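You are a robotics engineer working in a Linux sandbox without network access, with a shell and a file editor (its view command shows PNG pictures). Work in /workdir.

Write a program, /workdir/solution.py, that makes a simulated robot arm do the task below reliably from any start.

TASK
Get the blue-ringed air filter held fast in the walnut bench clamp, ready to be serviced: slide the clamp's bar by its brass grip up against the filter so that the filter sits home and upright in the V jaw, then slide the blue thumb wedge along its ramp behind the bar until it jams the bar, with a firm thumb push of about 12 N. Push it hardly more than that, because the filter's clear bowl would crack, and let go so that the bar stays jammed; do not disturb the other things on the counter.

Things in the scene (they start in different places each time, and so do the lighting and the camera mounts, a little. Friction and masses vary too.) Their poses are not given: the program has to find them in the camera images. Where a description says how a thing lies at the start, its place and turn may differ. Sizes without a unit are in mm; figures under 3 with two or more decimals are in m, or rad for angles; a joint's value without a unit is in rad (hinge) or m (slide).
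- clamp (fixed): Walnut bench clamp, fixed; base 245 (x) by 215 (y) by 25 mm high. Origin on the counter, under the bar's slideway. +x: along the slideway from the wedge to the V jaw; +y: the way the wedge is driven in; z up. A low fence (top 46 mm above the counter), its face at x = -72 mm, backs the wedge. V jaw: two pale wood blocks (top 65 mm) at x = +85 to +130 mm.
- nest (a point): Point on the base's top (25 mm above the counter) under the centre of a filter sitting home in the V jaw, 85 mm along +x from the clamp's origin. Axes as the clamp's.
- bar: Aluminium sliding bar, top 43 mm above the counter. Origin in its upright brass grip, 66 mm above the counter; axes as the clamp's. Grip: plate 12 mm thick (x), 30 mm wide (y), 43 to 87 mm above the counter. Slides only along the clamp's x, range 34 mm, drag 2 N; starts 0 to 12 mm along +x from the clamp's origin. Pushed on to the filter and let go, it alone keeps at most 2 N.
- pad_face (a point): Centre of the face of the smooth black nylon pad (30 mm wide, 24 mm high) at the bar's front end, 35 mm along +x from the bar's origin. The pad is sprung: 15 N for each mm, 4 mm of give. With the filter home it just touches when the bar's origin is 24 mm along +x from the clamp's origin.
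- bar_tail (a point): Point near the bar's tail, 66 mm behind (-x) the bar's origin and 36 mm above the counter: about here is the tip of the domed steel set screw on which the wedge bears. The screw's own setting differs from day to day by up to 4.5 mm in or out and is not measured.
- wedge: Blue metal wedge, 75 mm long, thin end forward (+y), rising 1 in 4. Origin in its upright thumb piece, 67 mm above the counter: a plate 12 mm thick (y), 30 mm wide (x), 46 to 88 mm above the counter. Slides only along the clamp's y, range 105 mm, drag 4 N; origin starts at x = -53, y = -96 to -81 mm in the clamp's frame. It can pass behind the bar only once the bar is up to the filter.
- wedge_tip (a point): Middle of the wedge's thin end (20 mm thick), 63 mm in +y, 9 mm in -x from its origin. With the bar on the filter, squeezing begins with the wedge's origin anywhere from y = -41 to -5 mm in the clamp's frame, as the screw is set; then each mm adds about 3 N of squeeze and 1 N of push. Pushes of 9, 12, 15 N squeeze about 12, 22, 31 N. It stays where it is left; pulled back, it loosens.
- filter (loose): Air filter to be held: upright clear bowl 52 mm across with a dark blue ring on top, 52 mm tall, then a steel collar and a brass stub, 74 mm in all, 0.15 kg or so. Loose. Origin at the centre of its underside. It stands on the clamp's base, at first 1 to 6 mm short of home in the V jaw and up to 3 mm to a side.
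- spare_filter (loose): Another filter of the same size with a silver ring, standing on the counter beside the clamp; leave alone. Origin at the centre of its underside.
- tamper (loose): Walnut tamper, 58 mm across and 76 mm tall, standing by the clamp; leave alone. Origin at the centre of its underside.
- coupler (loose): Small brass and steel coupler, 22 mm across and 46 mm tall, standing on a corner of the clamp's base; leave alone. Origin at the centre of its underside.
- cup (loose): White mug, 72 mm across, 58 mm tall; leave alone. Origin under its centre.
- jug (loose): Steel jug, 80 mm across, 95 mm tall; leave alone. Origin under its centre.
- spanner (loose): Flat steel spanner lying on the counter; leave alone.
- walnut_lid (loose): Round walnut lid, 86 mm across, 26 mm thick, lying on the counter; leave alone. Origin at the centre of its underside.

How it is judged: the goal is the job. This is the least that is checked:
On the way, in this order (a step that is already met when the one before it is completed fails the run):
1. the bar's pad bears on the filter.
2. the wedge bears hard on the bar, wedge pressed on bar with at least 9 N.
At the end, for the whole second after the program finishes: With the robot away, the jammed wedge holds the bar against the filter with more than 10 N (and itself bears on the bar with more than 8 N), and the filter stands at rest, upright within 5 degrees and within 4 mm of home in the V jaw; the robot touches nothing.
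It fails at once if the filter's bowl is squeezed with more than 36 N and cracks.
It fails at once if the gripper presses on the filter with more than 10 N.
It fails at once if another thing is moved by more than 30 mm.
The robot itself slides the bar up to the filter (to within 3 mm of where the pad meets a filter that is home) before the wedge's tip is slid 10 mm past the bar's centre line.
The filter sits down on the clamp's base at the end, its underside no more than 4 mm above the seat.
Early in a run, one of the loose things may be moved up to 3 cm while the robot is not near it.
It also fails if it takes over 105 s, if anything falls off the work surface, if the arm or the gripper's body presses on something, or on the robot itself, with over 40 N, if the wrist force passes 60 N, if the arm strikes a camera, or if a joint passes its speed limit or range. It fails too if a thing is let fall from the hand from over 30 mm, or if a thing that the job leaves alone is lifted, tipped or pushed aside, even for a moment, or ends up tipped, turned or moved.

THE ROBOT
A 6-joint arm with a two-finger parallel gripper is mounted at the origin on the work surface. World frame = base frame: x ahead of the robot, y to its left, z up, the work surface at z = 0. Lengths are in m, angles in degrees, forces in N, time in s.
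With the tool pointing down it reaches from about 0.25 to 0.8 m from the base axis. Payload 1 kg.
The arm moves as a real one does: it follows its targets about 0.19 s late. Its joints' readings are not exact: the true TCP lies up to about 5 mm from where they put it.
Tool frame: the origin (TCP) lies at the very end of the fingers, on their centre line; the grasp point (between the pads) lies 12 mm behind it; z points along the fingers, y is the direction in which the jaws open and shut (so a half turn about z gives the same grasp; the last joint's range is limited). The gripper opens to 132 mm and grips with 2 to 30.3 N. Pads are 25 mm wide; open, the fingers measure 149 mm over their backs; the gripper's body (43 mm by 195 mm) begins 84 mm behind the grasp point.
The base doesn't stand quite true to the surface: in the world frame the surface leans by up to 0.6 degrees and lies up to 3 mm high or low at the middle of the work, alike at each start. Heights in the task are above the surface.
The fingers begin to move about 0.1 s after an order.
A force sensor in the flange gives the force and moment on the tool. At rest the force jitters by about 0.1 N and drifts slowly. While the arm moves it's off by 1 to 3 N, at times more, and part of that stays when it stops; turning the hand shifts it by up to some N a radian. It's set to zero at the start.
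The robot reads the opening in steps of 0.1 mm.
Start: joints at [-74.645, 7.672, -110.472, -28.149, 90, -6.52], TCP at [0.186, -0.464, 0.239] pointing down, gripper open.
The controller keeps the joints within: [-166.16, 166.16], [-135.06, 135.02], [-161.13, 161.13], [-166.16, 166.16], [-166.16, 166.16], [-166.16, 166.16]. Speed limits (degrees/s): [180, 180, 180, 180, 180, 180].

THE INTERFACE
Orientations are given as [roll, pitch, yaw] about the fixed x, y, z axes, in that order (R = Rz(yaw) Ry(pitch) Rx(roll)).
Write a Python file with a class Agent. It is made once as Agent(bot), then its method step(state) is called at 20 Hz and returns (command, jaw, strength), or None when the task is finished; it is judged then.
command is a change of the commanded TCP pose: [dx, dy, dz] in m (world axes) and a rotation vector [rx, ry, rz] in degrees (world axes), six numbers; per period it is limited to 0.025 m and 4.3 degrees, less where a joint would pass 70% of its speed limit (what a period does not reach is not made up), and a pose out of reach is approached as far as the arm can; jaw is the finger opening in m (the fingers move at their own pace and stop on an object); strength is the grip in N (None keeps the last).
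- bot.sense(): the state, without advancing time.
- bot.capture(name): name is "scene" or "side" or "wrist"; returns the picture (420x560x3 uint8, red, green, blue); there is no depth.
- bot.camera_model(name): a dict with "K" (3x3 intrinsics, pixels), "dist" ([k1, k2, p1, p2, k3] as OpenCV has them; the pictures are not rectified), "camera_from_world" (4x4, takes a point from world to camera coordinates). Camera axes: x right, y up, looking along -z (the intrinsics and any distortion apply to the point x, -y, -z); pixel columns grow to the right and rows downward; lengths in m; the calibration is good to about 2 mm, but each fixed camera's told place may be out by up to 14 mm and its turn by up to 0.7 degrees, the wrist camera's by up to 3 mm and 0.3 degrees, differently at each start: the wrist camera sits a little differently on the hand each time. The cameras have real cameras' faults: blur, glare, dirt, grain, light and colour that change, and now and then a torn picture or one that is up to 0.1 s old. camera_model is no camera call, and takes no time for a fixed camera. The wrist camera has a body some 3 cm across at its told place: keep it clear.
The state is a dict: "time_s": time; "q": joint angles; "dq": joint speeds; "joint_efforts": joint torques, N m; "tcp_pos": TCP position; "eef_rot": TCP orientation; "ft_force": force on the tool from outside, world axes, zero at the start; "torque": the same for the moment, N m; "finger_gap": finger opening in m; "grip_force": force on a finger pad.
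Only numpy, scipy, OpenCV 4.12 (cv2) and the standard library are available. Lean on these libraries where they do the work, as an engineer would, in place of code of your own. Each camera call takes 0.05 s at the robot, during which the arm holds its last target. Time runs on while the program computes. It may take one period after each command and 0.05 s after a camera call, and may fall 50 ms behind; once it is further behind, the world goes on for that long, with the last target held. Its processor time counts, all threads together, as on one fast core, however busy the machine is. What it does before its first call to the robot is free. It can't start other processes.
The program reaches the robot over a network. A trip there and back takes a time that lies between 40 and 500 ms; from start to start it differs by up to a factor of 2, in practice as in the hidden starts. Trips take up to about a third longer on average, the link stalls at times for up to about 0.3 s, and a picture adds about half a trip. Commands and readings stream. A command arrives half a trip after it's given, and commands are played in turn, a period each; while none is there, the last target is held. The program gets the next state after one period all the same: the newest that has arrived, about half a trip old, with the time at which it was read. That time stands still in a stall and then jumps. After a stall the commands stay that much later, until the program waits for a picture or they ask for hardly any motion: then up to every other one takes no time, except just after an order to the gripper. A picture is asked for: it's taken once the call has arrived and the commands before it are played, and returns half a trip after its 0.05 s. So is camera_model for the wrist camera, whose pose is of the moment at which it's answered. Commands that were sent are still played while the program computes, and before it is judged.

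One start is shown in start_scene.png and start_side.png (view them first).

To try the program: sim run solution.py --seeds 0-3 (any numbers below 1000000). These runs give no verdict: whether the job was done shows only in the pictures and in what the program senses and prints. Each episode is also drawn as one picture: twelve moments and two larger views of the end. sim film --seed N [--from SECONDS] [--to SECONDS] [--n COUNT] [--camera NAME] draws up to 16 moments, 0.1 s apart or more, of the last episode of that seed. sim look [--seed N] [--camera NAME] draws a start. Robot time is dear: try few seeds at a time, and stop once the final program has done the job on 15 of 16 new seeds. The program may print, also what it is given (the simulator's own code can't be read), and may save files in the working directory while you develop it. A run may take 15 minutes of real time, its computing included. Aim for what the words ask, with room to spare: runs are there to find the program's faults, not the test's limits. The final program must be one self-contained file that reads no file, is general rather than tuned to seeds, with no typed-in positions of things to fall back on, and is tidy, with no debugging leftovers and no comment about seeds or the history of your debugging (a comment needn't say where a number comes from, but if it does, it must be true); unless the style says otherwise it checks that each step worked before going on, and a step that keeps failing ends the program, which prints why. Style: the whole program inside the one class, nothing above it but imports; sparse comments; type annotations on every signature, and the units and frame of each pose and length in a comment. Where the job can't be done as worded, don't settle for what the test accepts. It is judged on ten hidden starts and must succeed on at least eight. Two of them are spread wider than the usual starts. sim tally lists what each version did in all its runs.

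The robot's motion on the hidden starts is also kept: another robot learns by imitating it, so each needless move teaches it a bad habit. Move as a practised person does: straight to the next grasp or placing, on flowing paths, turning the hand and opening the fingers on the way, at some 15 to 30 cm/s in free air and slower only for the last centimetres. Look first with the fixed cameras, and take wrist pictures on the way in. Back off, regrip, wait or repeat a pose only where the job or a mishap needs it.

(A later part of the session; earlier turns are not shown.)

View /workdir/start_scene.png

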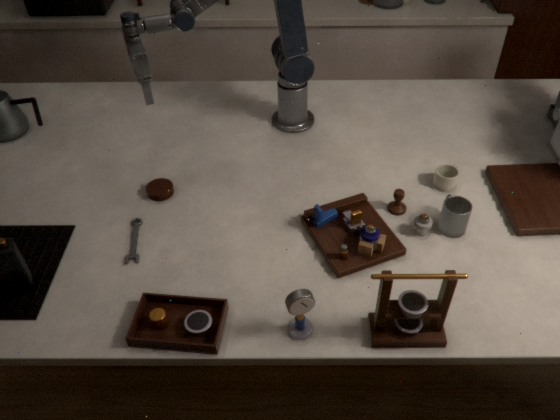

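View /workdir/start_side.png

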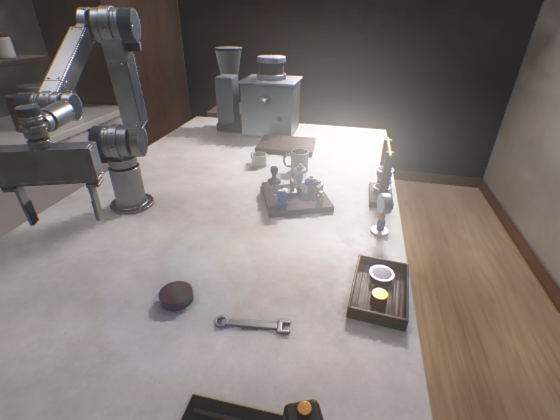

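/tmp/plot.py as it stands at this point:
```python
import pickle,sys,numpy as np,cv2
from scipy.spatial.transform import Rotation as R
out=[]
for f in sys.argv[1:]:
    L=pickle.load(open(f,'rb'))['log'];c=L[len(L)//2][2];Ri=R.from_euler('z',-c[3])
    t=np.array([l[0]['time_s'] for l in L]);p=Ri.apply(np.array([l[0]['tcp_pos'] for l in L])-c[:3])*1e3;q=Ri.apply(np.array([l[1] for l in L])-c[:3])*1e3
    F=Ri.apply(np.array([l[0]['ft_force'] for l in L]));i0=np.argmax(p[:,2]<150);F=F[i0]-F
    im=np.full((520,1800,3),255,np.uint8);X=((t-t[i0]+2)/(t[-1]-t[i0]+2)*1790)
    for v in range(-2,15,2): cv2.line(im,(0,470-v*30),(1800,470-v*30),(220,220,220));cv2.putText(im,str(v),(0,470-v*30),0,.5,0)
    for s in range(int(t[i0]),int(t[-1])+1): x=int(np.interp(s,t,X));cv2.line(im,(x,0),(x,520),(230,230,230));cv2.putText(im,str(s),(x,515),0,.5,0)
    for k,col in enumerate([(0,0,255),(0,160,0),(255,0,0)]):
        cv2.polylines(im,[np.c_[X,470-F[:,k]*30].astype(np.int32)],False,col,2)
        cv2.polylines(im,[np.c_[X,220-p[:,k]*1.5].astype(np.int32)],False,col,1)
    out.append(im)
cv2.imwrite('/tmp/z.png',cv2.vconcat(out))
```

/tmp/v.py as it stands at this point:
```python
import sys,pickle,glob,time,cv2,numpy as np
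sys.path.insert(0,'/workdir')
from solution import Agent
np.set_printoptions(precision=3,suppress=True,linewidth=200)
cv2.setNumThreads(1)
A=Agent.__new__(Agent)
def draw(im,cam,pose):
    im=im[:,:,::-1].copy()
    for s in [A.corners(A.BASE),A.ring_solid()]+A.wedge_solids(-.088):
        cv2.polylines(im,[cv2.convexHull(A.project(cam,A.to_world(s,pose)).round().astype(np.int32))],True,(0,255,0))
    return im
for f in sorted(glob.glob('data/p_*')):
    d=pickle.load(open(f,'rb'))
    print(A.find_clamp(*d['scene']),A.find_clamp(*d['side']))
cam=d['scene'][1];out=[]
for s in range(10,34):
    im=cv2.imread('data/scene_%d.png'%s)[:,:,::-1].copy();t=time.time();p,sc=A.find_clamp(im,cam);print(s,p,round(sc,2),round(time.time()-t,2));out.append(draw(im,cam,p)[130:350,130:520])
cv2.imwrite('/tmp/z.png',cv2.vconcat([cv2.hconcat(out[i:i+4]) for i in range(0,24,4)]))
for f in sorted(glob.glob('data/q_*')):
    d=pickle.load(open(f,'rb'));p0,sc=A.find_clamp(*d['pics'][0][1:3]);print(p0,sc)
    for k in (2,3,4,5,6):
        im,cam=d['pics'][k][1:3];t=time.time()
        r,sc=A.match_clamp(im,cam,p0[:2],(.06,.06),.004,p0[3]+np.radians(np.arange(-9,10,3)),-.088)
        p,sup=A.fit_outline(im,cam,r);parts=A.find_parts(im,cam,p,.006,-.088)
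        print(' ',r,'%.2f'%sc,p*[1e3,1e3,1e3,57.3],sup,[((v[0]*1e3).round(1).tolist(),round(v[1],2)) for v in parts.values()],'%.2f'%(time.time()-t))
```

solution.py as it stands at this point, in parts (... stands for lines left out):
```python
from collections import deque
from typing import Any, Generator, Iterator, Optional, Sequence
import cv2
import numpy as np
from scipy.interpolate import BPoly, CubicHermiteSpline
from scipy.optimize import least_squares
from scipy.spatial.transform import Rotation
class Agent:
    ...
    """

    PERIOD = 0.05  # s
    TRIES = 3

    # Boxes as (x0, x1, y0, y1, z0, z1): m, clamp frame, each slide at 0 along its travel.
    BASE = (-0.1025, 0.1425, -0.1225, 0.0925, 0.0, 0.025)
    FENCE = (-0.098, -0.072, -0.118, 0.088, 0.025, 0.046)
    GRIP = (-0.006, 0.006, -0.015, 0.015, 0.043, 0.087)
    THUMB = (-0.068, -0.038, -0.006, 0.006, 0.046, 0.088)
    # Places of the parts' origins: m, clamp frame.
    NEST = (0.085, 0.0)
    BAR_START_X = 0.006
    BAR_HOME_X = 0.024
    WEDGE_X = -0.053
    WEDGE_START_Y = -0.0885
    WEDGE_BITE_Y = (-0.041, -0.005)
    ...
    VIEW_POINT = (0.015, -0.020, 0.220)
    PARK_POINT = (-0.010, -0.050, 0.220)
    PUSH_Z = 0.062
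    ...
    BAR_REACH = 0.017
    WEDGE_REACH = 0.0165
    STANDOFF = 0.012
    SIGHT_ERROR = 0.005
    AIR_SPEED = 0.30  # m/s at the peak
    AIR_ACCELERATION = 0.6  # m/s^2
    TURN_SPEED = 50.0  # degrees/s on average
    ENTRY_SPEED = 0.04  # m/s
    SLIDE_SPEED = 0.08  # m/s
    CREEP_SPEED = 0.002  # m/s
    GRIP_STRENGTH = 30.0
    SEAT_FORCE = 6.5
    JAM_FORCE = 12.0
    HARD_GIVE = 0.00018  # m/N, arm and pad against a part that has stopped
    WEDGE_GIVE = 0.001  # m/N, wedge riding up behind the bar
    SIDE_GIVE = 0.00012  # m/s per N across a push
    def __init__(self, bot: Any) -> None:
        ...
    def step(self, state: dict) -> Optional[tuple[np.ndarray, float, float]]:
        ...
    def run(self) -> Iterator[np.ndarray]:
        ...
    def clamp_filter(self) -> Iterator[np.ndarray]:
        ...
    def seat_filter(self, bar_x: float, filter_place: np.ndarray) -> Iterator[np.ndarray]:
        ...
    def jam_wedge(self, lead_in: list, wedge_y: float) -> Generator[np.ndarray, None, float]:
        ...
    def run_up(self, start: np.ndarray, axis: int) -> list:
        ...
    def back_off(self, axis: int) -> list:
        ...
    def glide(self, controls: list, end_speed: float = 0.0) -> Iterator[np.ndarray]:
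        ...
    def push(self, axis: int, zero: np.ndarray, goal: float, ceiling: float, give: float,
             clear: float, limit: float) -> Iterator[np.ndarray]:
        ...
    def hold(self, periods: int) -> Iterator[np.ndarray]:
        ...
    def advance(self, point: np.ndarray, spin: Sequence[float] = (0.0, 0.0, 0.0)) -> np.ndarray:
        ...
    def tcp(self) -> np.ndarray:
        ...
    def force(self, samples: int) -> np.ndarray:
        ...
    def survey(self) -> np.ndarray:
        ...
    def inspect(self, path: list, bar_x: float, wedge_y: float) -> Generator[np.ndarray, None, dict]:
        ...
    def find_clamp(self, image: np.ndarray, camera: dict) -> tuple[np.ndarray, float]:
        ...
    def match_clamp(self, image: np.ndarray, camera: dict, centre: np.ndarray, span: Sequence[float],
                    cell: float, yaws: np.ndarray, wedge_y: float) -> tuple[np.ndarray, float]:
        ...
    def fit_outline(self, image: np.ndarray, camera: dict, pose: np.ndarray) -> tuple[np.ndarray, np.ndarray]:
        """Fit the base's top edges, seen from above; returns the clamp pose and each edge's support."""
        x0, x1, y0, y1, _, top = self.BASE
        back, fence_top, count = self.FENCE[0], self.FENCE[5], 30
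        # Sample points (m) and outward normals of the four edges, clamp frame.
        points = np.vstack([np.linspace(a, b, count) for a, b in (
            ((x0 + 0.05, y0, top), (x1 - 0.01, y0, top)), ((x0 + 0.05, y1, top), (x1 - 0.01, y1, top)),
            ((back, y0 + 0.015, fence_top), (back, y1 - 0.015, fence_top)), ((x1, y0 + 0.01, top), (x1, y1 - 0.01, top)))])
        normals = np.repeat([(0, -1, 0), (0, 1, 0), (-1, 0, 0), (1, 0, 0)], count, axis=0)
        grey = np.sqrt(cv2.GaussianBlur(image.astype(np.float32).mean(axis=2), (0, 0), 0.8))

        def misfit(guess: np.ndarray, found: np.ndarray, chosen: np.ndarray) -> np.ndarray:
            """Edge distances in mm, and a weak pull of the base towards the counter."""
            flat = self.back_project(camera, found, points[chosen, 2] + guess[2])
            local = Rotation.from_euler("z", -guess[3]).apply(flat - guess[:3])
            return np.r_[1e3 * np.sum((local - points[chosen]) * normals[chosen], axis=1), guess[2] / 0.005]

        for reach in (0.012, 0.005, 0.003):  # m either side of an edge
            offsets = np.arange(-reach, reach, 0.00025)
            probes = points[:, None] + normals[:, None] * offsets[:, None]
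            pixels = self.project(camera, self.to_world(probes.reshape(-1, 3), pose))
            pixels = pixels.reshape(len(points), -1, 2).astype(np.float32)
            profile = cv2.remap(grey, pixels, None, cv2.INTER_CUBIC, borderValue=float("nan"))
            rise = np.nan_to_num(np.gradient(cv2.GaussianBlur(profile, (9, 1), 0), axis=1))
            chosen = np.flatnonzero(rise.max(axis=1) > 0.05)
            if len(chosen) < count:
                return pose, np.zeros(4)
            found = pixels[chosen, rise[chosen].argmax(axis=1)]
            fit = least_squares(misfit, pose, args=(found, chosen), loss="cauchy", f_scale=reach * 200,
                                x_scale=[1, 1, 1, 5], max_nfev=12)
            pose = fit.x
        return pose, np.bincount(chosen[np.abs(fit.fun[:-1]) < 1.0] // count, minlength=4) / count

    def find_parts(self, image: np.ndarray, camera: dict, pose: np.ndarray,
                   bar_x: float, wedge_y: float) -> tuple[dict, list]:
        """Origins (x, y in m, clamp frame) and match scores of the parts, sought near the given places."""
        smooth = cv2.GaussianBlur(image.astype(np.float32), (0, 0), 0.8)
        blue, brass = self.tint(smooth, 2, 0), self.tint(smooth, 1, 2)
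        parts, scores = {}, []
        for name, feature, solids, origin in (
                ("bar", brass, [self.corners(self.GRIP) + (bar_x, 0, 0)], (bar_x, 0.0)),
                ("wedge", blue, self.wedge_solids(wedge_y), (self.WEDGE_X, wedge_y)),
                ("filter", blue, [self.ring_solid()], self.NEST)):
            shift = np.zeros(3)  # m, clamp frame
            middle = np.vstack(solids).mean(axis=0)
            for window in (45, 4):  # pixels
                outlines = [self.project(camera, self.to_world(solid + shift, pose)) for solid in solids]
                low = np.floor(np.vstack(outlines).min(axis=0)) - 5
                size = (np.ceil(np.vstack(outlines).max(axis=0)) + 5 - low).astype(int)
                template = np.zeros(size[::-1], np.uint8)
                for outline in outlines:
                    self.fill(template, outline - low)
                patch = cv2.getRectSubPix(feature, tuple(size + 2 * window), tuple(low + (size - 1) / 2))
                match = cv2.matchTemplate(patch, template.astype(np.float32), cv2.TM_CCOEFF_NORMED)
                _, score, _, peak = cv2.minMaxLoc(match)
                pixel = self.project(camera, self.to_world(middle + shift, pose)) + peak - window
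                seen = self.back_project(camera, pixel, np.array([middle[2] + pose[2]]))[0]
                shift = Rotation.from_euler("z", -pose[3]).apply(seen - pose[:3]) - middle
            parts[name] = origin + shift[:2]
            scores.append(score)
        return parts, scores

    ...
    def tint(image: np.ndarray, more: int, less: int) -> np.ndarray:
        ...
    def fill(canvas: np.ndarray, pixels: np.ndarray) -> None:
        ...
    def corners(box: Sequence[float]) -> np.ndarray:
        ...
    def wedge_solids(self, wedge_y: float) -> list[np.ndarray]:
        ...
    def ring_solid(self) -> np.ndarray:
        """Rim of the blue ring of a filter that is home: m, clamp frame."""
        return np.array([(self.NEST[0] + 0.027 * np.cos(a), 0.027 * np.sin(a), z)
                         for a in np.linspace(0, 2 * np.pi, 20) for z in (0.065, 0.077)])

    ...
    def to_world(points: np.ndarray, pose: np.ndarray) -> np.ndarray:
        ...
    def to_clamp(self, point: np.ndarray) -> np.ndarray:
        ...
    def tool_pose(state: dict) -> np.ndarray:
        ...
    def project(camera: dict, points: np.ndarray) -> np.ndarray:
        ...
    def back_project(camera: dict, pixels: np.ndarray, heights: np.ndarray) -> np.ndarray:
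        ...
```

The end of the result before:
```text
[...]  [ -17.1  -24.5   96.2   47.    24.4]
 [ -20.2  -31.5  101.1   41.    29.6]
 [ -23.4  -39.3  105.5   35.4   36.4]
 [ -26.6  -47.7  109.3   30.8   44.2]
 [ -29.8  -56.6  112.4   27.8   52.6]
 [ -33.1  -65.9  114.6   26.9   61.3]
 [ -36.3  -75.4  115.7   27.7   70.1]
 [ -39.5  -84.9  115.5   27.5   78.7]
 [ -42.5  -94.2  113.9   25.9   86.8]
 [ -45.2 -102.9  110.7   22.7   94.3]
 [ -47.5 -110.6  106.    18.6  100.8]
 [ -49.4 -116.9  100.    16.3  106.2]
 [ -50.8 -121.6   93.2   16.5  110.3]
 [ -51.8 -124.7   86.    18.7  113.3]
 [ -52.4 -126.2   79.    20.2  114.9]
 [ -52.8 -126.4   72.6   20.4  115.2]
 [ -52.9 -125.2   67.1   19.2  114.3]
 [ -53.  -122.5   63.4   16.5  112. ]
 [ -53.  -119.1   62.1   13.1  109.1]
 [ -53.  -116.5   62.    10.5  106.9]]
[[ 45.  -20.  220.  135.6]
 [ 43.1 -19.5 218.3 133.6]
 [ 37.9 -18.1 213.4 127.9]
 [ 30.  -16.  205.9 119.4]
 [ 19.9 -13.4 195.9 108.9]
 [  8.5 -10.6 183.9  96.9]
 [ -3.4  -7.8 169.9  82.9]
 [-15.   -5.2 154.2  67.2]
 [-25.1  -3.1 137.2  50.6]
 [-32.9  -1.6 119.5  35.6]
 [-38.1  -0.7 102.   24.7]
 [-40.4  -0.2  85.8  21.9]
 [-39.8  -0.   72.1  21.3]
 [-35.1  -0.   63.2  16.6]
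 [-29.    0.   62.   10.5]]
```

```bash
cd /workdir; cat solution.py devtail.py > dev.py; sim run dev.py --seeds 21-24; python3 /tmp/plot.py $(ls -t data/r_* | head -4)
```

View /tmp/z.png

```text
seed 21: ran (17.4 s, 0.18 s of it while the program computed)
  peaks (forces smoothed over 0.04 s; joint_speed as a share of its limit): {'wrist_N': 20.29, 'joint_speed': 0.23}
  printed:
      match [500.  60.   0.   4.] 0.8
      match [500.  56.   0.   8.] 0.84
      match [508.  56.   0.   8.] 0.7
      fit [5.083e+02 5.660e+01 3.000e-01 6.000e+00] [1.  0.8 1.  1. ]
      parts [[2.5, -0.0], [-52.9, -93.2], [83.4, 3.9]] [0.8  0.92 0.67]
    Bar on the filter at x = 22.7 mm
    Wedge pushed with 11.8 N to y = -6.9 mm
      match [508.3  52.6   0.    6. ] 0.71
      fit [508.1  55.1   1.    5.9] [1.   0.9  0.77 1.  ]
      parts [[25.6, 4.0], [-53.0, -8.8], [86.5, 2.2]] [0.67 0.91 0.66]
    Done: wedge stays at y = -8.8 mm, filter 2.7 mm from home
    /workdir/data/r_213476481.pkl
seed 22: ran (19.84 s, 0.3 s of it while the program computed)
  peaks (forces smoothed over 0.04 s; joint_speed as a share of its limit): {'wrist_N': 18.62, 'joint_speed': 0.21}
  printed:
      match [500. -40.   0.  20.] 0.71
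      match [504. -44.   0.  24.] 0.74
      match [524. -56.   0.  24.] 0.73
      fit [521.3 -53.1  -1.   21.9] [1.   0.83 1.   1.  ]
      parts [[6.0, 0.8], [-53.8, -95.1], [82.6, 4.6]] [0.84 0.93 0.72]
    Bar on the filter at x = 24.4 mm
    Wedge pushed with 11.9 N to y = -23.1 mm
      match [521.3 -57.1   0.   21.9] 0.73
      fit [ 5.197e+02 -5.410e+01 -4.000e-01  2.190e+01] [1.   0.77 0.77 1.  ]
      parts [[25.7, 5.7], [-53.0, -24.9], [86.5, 2.2]] [0.8  0.86 0.66]
      match [519.7 -54.1   0.   21.9] 0.73
      fit [519.7 -53.7  -1.4  21.9] [1.   0.77 0.77 1.  ]
      parts [[25.7, 5.7], [-53.0, -24.9], [86.5, 2.3]] [0.8  0.87 0.67]
      match [523.7 -53.7   0.   21.9] 0.7
      fit [520.2 -53.8  -1.8  21.8] [1.   0.57 0.7  1.  ]
      parts [[26.6, 4.1], [-54.0, -24.0], [85.8, 1.5]] [0.8  0.75 0.66]
    Done: wedge stays at y = -24.0 mm, filter 1.7 mm from home
    /workdir/data/r_213478037.pkl
seed 23: ran (18.77 s, 0.18 s of it while the program computed)
  peaks (forces smoothed over 0.04 s; joint_speed as a share of its limit): {'wrist_N': 21.25, 'joint_speed': 0.22}
  printed:
      match [600. 130.   0.  -4.] 0.74
      match [604. 126.   0.  -2.] 0.79
      match [608. 114.   0.  -2.] 0.63
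      fit [611.3 117.2   7.   -1.8] [1.   0.37 1.   0.9 ]
      parts [[1.7, -0.7], [-54.0, -89.5], [81.3, 2.4]] [0.78 0.94 0.74]
    Bar on the filter at x = 22.4 mm
    Wedge pushed with 11.8 N to y = -5.2 mm
      match [607.3 113.2   0.   -1.8] 0.7
      fit [608.8 115.7   4.7  -1.7] [1.   0.87 0.77 1.  ]
      parts [[25.7, 4.1], [-53.0, -7.1], [85.7, 0.7]] [0.75 0.92 0.72]
    Done: wedge stays at y = -7.1 mm, filter 1.0 mm from home
    /workdir/data/r_213476183.pkl
seed 24: ran (15.57 s, 0.18 s of it while the program computed)
  peaks (forces smoothed over 0.04 s; joint_speed as a share of its limit): {'wrist_N': 18.24, 'joint_speed': 0.22}
  printed:
      match [540.  70.   0.  28.] 0.78
      match [540.  70.   0.  30.] 0.81
      match [536.  74.   0.  33.] 0.66
      fit [537.2  77.3  -1.4  30. ] [1.   0.87 1.   1.  ]
      parts [[2.5, 2.7], [-52.0, -92.2], [82.7, 2.4]] [0.74 0.94 0.74]
    Bar on the filter at x = 21.8 mm
    Wedge pushed with 11.6 N to y = -27.7 mm
      match [537.2  77.3   0.   30. ] 0.66
      fit [ 5.362e+02  7.660e+01 -5.000e-01  2.990e+01] [1.   0.8  0.73 1.  ]
      parts [[25.6, 4.9], [-52.0, -27.7], [85.7, 1.5]] [0.73 0.85 0.71]
    Done: wedge stays at y = -27.7 mm, filter 1.7 mm from home
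    /workdir/data/r_213474711.pkl
seed 21 drawn, picture: /workdir/pics/film_15_21.png
seed 22 drawn, picture: /workdir/pics/film_15_22.png
seed 23 drawn, picture: /workdir/pics/film_15_23.png
seed 24 drawn, picture: /workdir/pics/film_15_24.png
4 run
```

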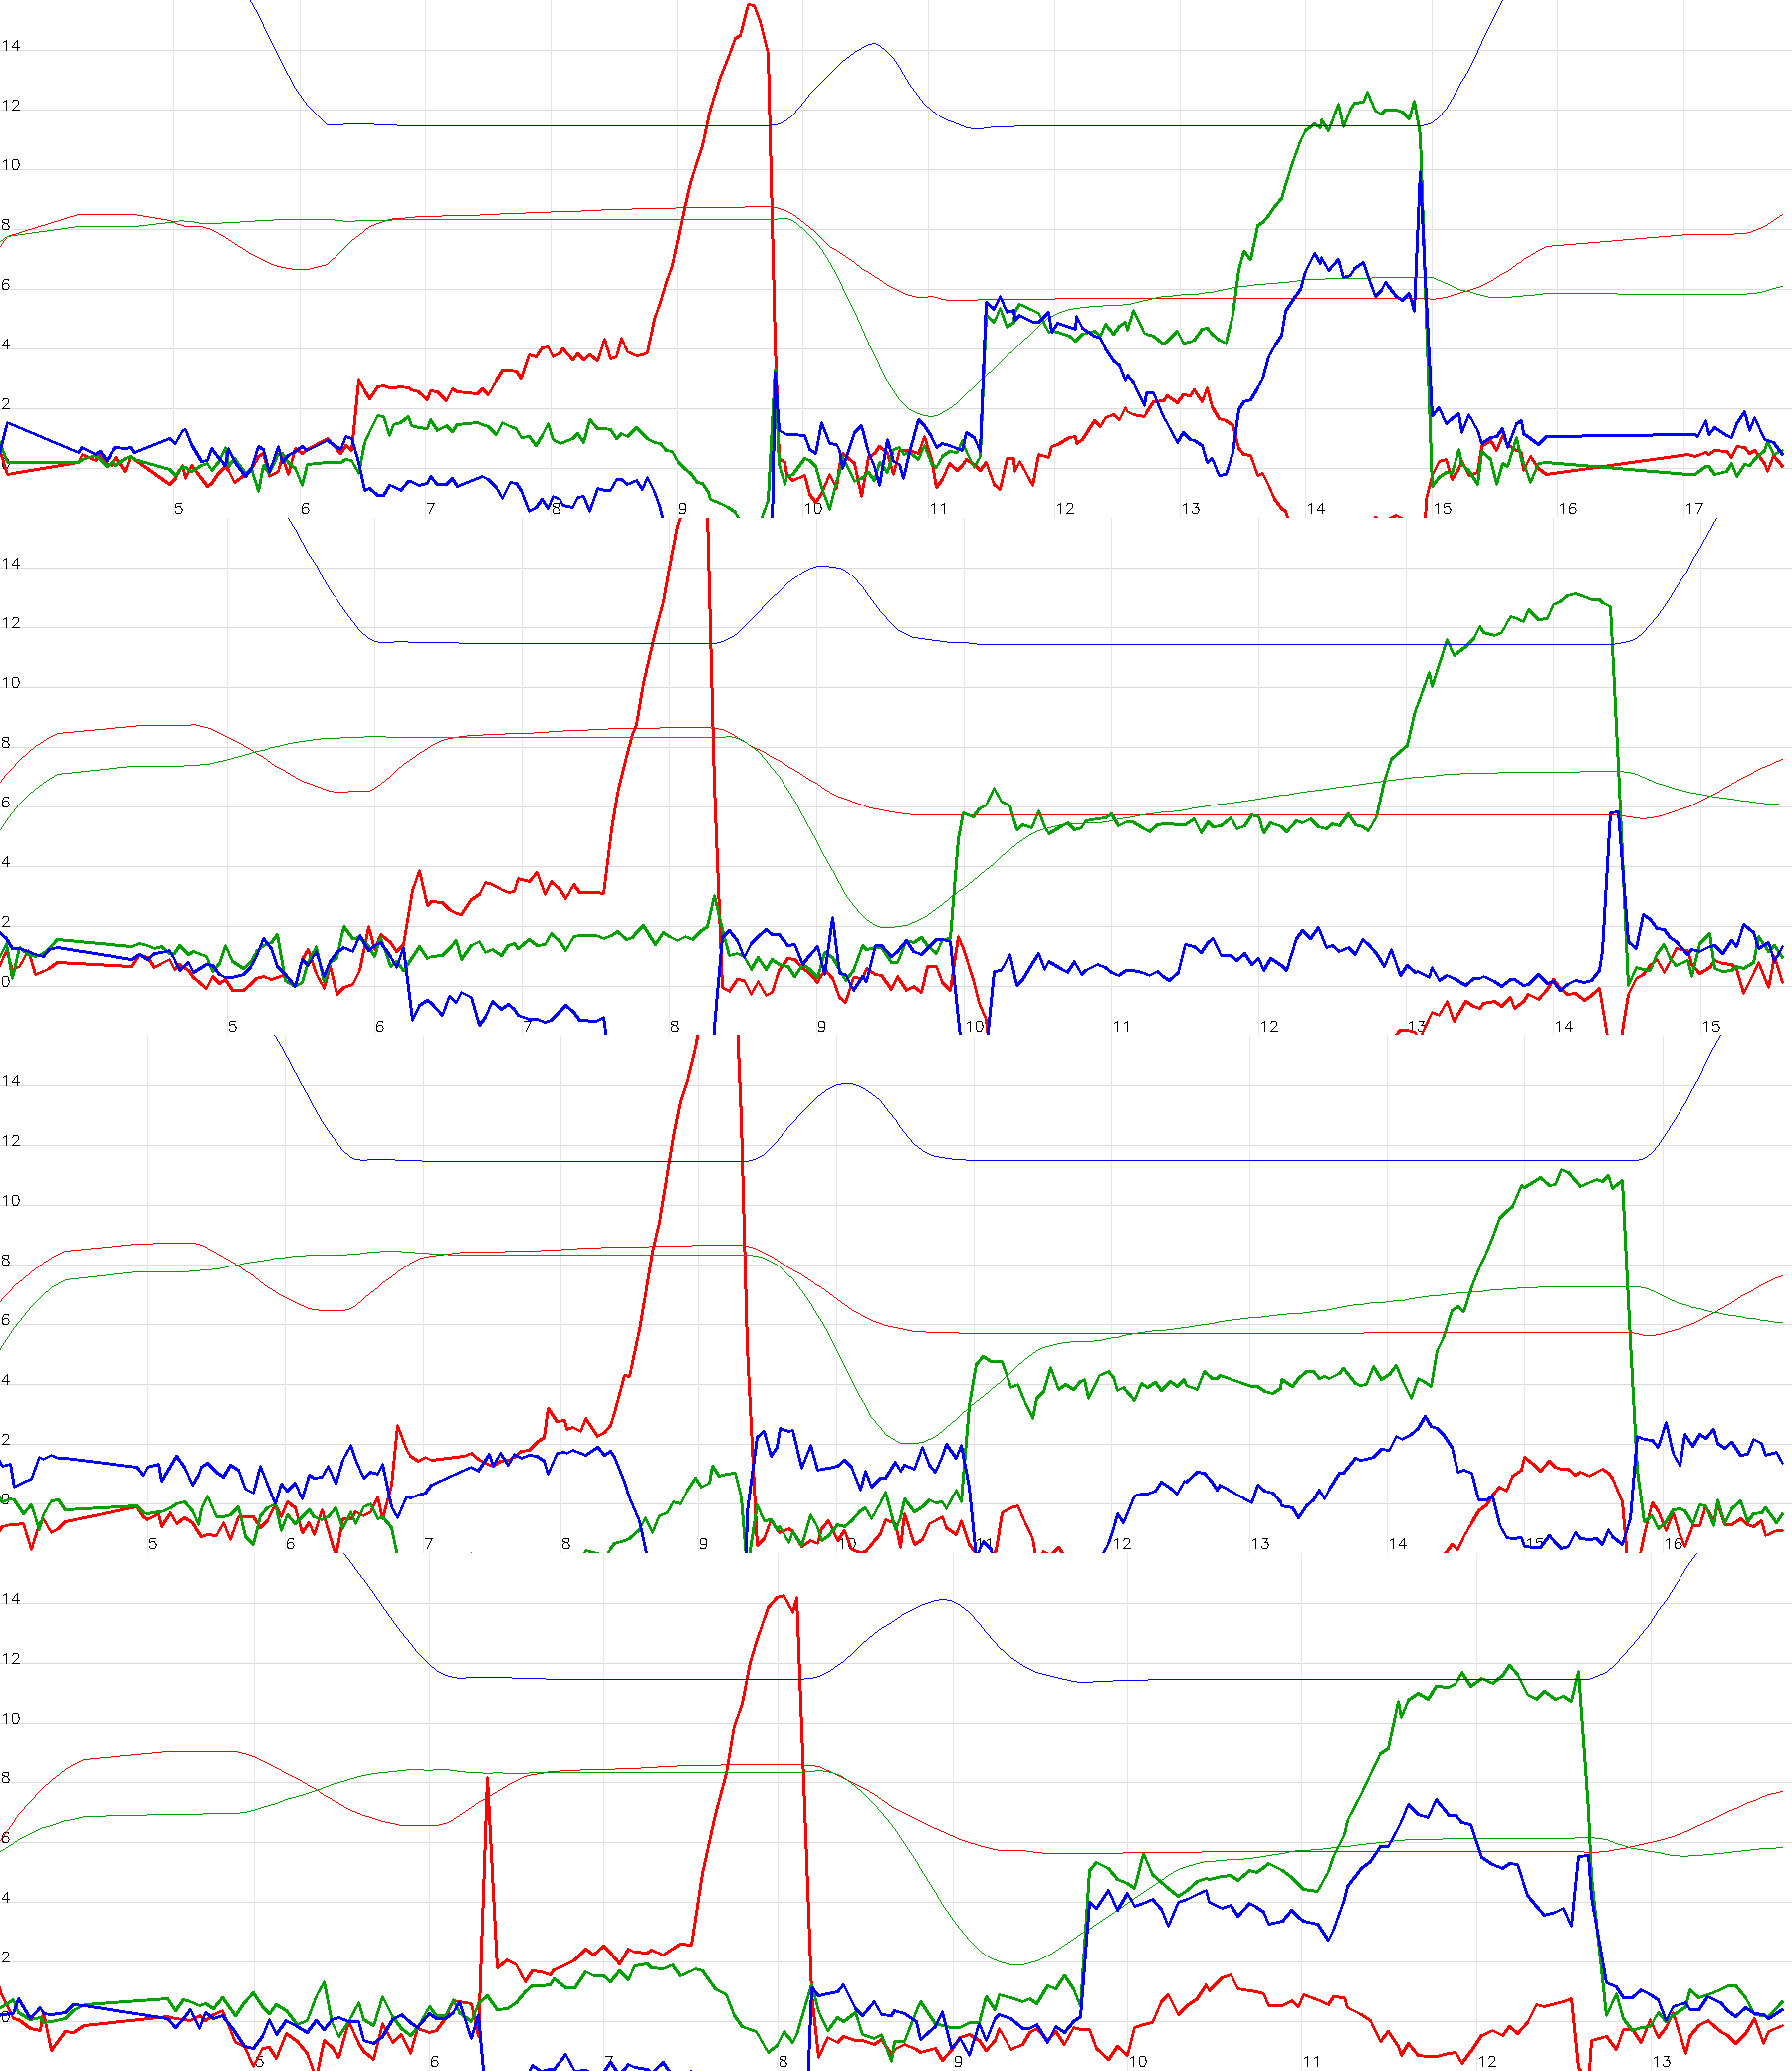

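```bash
cd /workdir; cat > /tmp/w.py <<'E'
import sys,pickle,glob,cv2,numpy as np
sys.path.insert(0,'/workdir')
from solution import Agent
np.set_printoptions(precision=2,suppress=True,linewidth=200)
A=Agent.__new__(Agent);rows=[]
for f in sys.argv[1:]:
    d=pickle.load(open(f,'rb'));L=d['log'];c=L[len(L)//2][2];row=[]
    W=[p for p in d['pics'] if p[0]=='wrist']
    for k,(n,im,st,_) in enumerate([W[0],W[-1]]):
        cam={**d['wrist'],'camera_from_world':d['mount']@np.linalg.inv(A.tool_pose(st))}
        p,sup=A.fit_outline(im,cam,c);bx,wy=((.006,-.088),(.024,-.015))[k]
        parts,sc=A.find_parts(im,cam,p,bx,wy);print(f[-10:],k,p*[1e3,1e3,1e3,57.3],sup,[(v*1e3).round(1).tolist() for v in parts.values()],np.round(sc,2))
        v=cv2.resize(im[:,:,::-1],None,fx=2.5,fy=2.5,interpolation=cv2.INTER_CUBIC)
        for s in [A.corners(A.BASE)[1::2],A.corners(A.FENCE)[1::2],A.ring_solid(),A.corners(A.GRIP)+(parts['bar'][0],0,0)]+A.wedge_solids(parts['wedge'][1]):
            cv2.polylines(v,[cv2.convexHull((A.project(cam,A.to_world(s,p))*2.5+.75).round().astype(np.int32))],True,(0,255,0))
        row.append(v[:850,250:1150])
    rows.append(cv2.hconcat(row))
cv2.imwrite('/tmp/z.png',cv2.vconcat(rows[:2]))
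E
python3 /tmp/w.py data/r_213476183.pkl data/r_213478037.pkl
```

View /tmp/z.png

```text
476183.pkl 0 [611.32 117.3    6.99  -1.83] [1.   0.33 1.   0.9 ] [[1.7, -0.7], [-54.0, -89.0], [81.3, 2.4]] [0.78 0.94 0.74]
476183.pkl 1 [608.76 115.65   4.7   -1.75] [1.   0.87 0.77 1.  ] [[25.7, 4.1], [-53.0, -7.6], [85.7, 0.7]] [0.75 0.92 0.72]
478037.pkl 0 [521.33 -53.13  -1.05  21.96] [1.   0.83 1.   1.  ] [[6.0, 0.8], [-53.8, -95.6], [82.6, 4.6]] [0.84 0.93 0.72]
478037.pkl 1 [520.18 -53.8   -1.75  21.79] [1.   0.57 0.7  1.  ] [[26.6, 4.1], [-54.0, -24.3], [85.8, 1.5]] [0.8  0.75 0.66]
```

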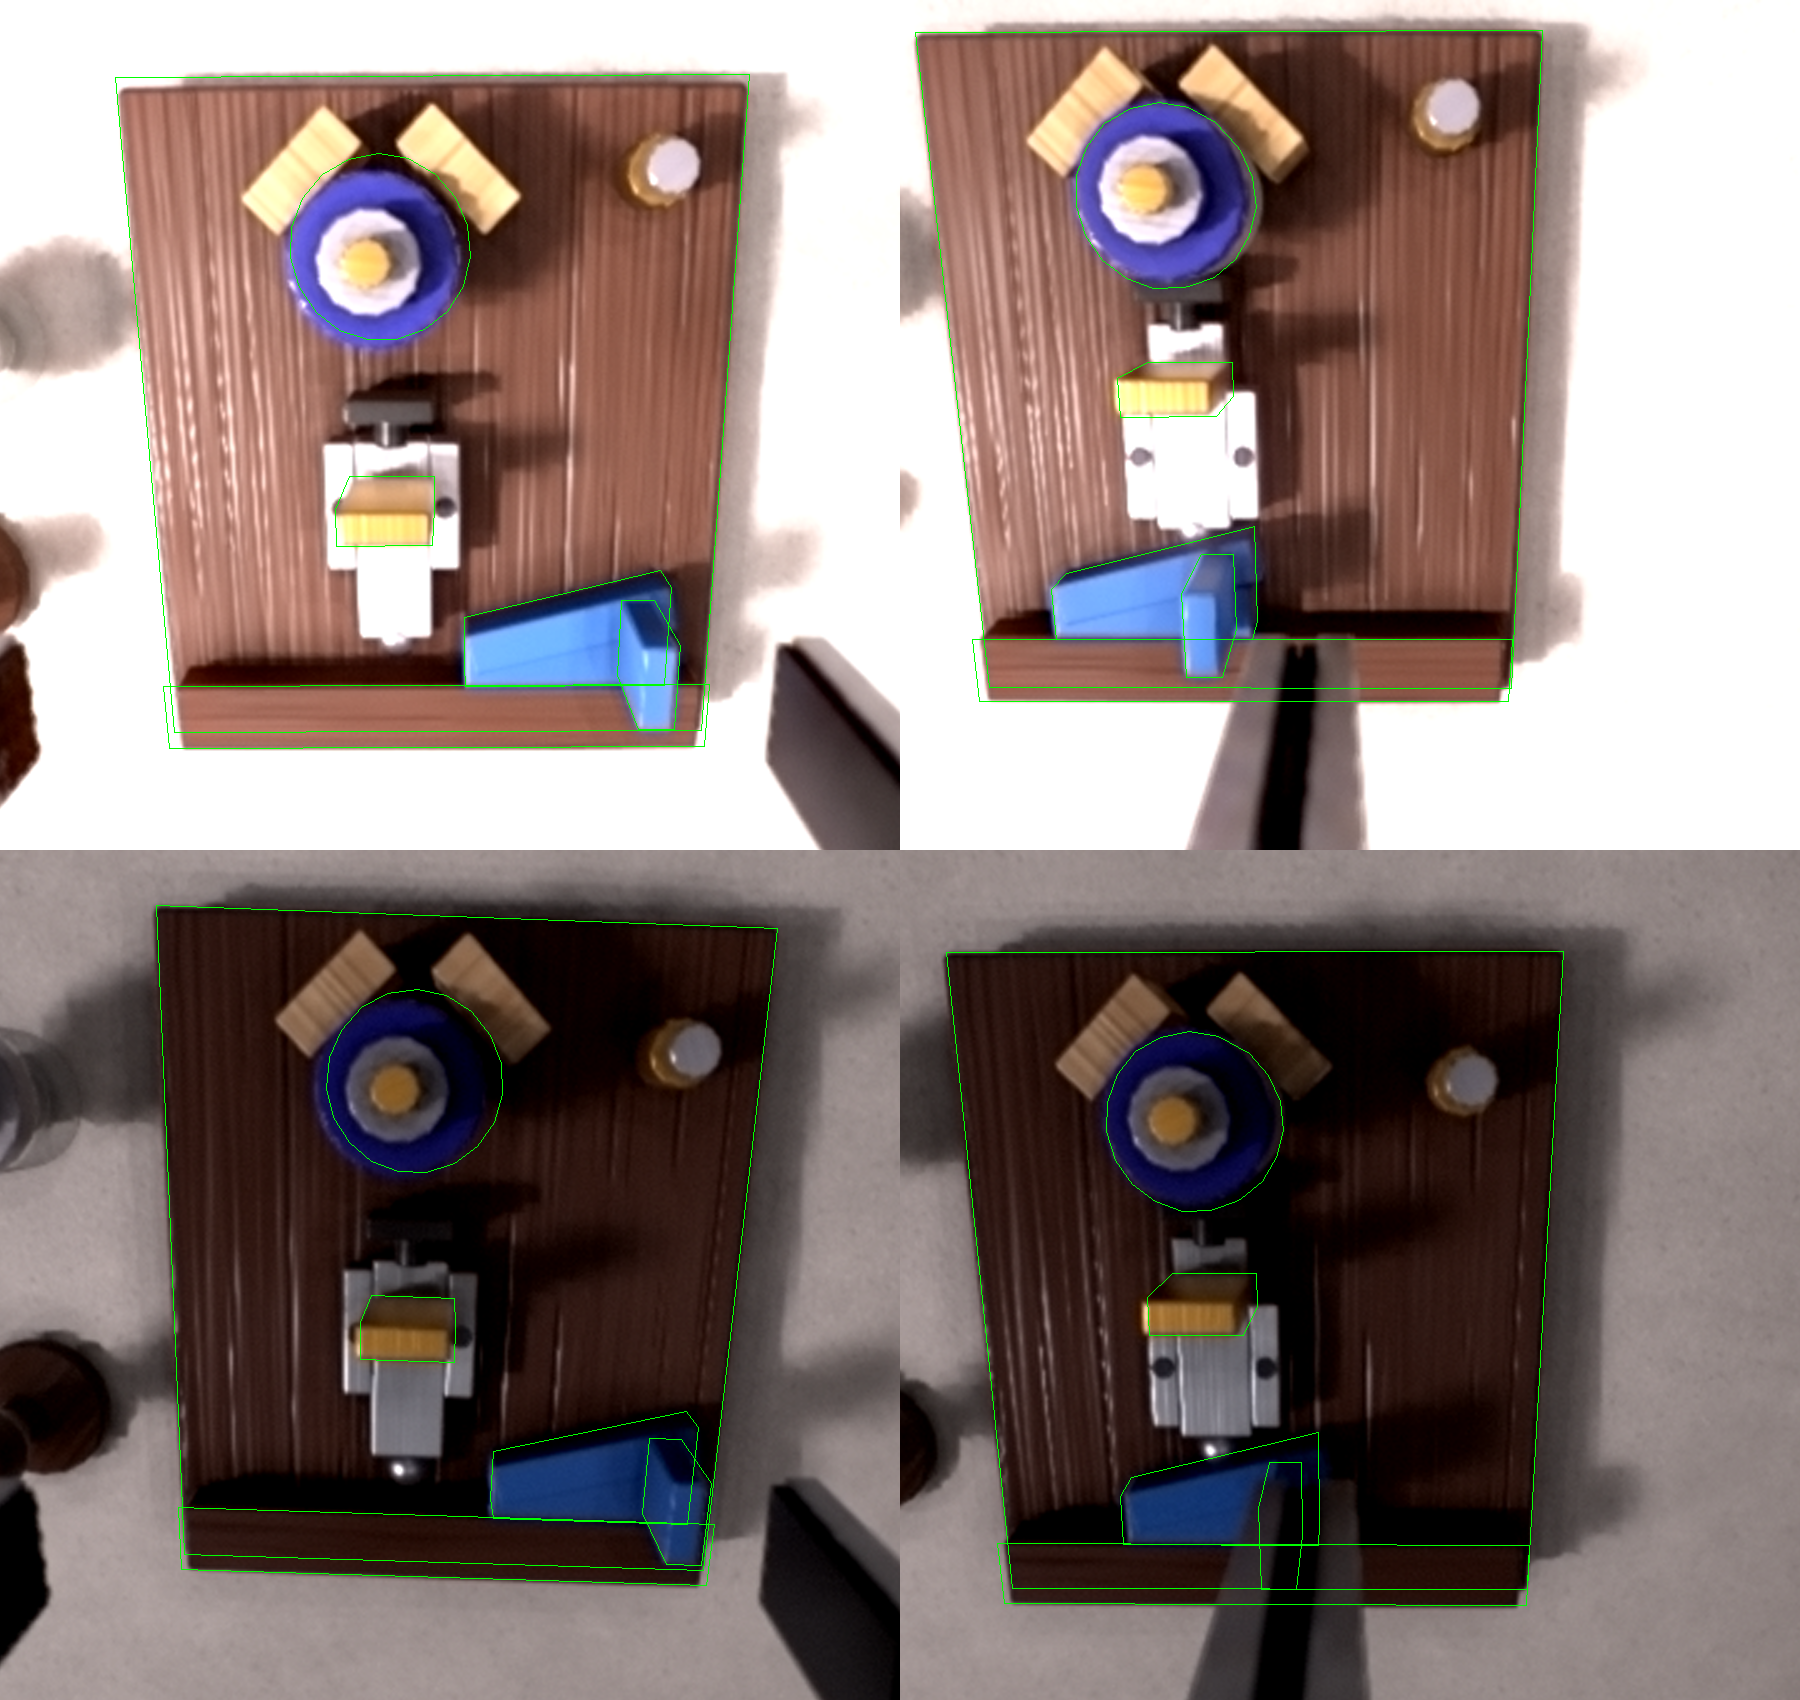

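```bash
cd /workdir; python3 - <<'E'
s=open('solution.py').read()
s=s.replace("""        grey = np.sqrt(cv2.GaussianBlur(image.astype(np.float32).mean(axis=2), (0, 0), 0.8))
""","""        # Walnut is darkest in blue; in that channel's logarithm its edge outweighs a shadow's.
        light = np.log(cv2.GaussianBlur(image[..., 2].astype(np.float32), (0, 0), 0.7) + 25)
""").replace("cv2.remap(grey,","cv2.remap(light,").replace("cv2.GaussianBlur(profile, (9, 1), 0)","cv2.GaussianBlur(profile, (21, 1), reach * 400)").replace("rise.max(axis=1) > 0.05","rise.max(axis=1) > 0.01")
s=s.replace("FENCE = (-0.098, -0.072, -0.118, 0.088","FENCE = (-0.098, -0.072, -0.117, 0.085")
s=s.replace("self.tint(smooth, 1, 2)","smooth[..., 1] - smooth[..., 2]").replace("[self.corners(self.GRIP) + (bar_x, 0, 0)]","[self.corners(self.GRIP)[1::2] + (bar_x, 0, 0)]").replace("for z in (0.065, 0.077)","for z in (0.072, 0.077)")
open('solution.py','w').write(s)
E
python3 /tmp/w.py data/r_*; python3 /tmp/v.py | tail -18 | cut -c1-30 >/dev/null
```

```text
332888.pkl 0 [537.23 214.67   0.67  33.51] [1.  1.  0.7 1. ] [[3.5, 0.1], [-50.9, -88.9], [82.7, 0.1]] [0.81 0.9  0.69]
332888.pkl 1 [537.07 215.23   1.26  33.47] [1.   1.   0.7  0.97] [[27.2, 0.7], [-51.0, -16.9], [87.3, 0.7]] [0.85 0.71 0.67]
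333762.pkl 0 [573.15  26.17   1.89 -27.65] [1.   1.   0.8  0.53] [[6.8, -0.1], [-52.8, -84.4], [83.6, 1.6]] [0.86 0.93 0.76]
333762.pkl 1 [573.06  25.52   1.81 -27.82] [1.   1.   0.73 1.  ] [[27.2, -0.9], [-52.0, 0.9], [85.8, -0.0]] [0.82 0.78 0.74]
474711.pkl 0 [537.04  77.32  -1.72  30.  ] [1.   0.87 1.   1.  ] [[4.3, 2.5], [-52.0, -92.7], [82.7, 1.6]] [0.84 0.94 0.74]
474711.pkl 1 [536.14  76.65  -0.91  29.87] [1.   0.8  0.73 1.  ] [[27.1, 2.2], [-52.0, -27.9], [86.4, 1.5]] [0.87 0.84 0.71]
476183.pkl 0 [609.1  116.82   3.49  -1.73] [1.   0.73 1.   0.8 ] [[3.6, 0.1], [-53.0, -88.9], [83.5, 3.1]] [0.81 0.94 0.73]
476183.pkl 1 [608.7  115.74   4.35  -1.72] [1.   0.87 0.77 1.  ] [[27.1, 1.4], [-53.0, -7.6], [86.5, 0.7]] [0.88 0.92 0.72]
476481.pkl 0 [508.23  56.43  -0.2    5.97] [1.  0.8 1.  1. ] [[3.5, 1.6], [-52.8, -93.6], [83.4, 4.6]] [0.82 0.92 0.67]
476481.pkl 1 [508.02  54.99   0.8    5.88] [1.   0.9  0.77 1.  ] [[25.5, 3.0], [-53.0, -8.6], [86.4, 2.2]] [0.85 0.91 0.66]
478037.pkl 0 [521.37 -53.15  -1.37  21.97] [1.   0.77 1.   1.  ] [[6.8, 1.6], [-54.8, -95.7], [82.6, 4.6]] [0.86 0.93 0.72]
478037.pkl 1 [520.21 -53.8   -1.97  21.79] [1.   0.53 0.7  1.  ] [[26.4, 2.3], [-54.0, -24.3], [85.8, 1.5]] [0.85 0.75 0.66]
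Traceback (most recent call last):
  File "/tmp/v.py", line 25, in <module>
    print(' ',r,'%.2f'%sc,p*[1e3,1e3,1e3,57.3],sup,[((v[0]*1e3).round(1).tolist(),round(v[1],2)) for v in parts.values()],'%.2f'%(time.time()-t))
                                                                                                          ^^^^^^^^^^^^
AttributeError: 'tuple' object has no attribute 'values'
```

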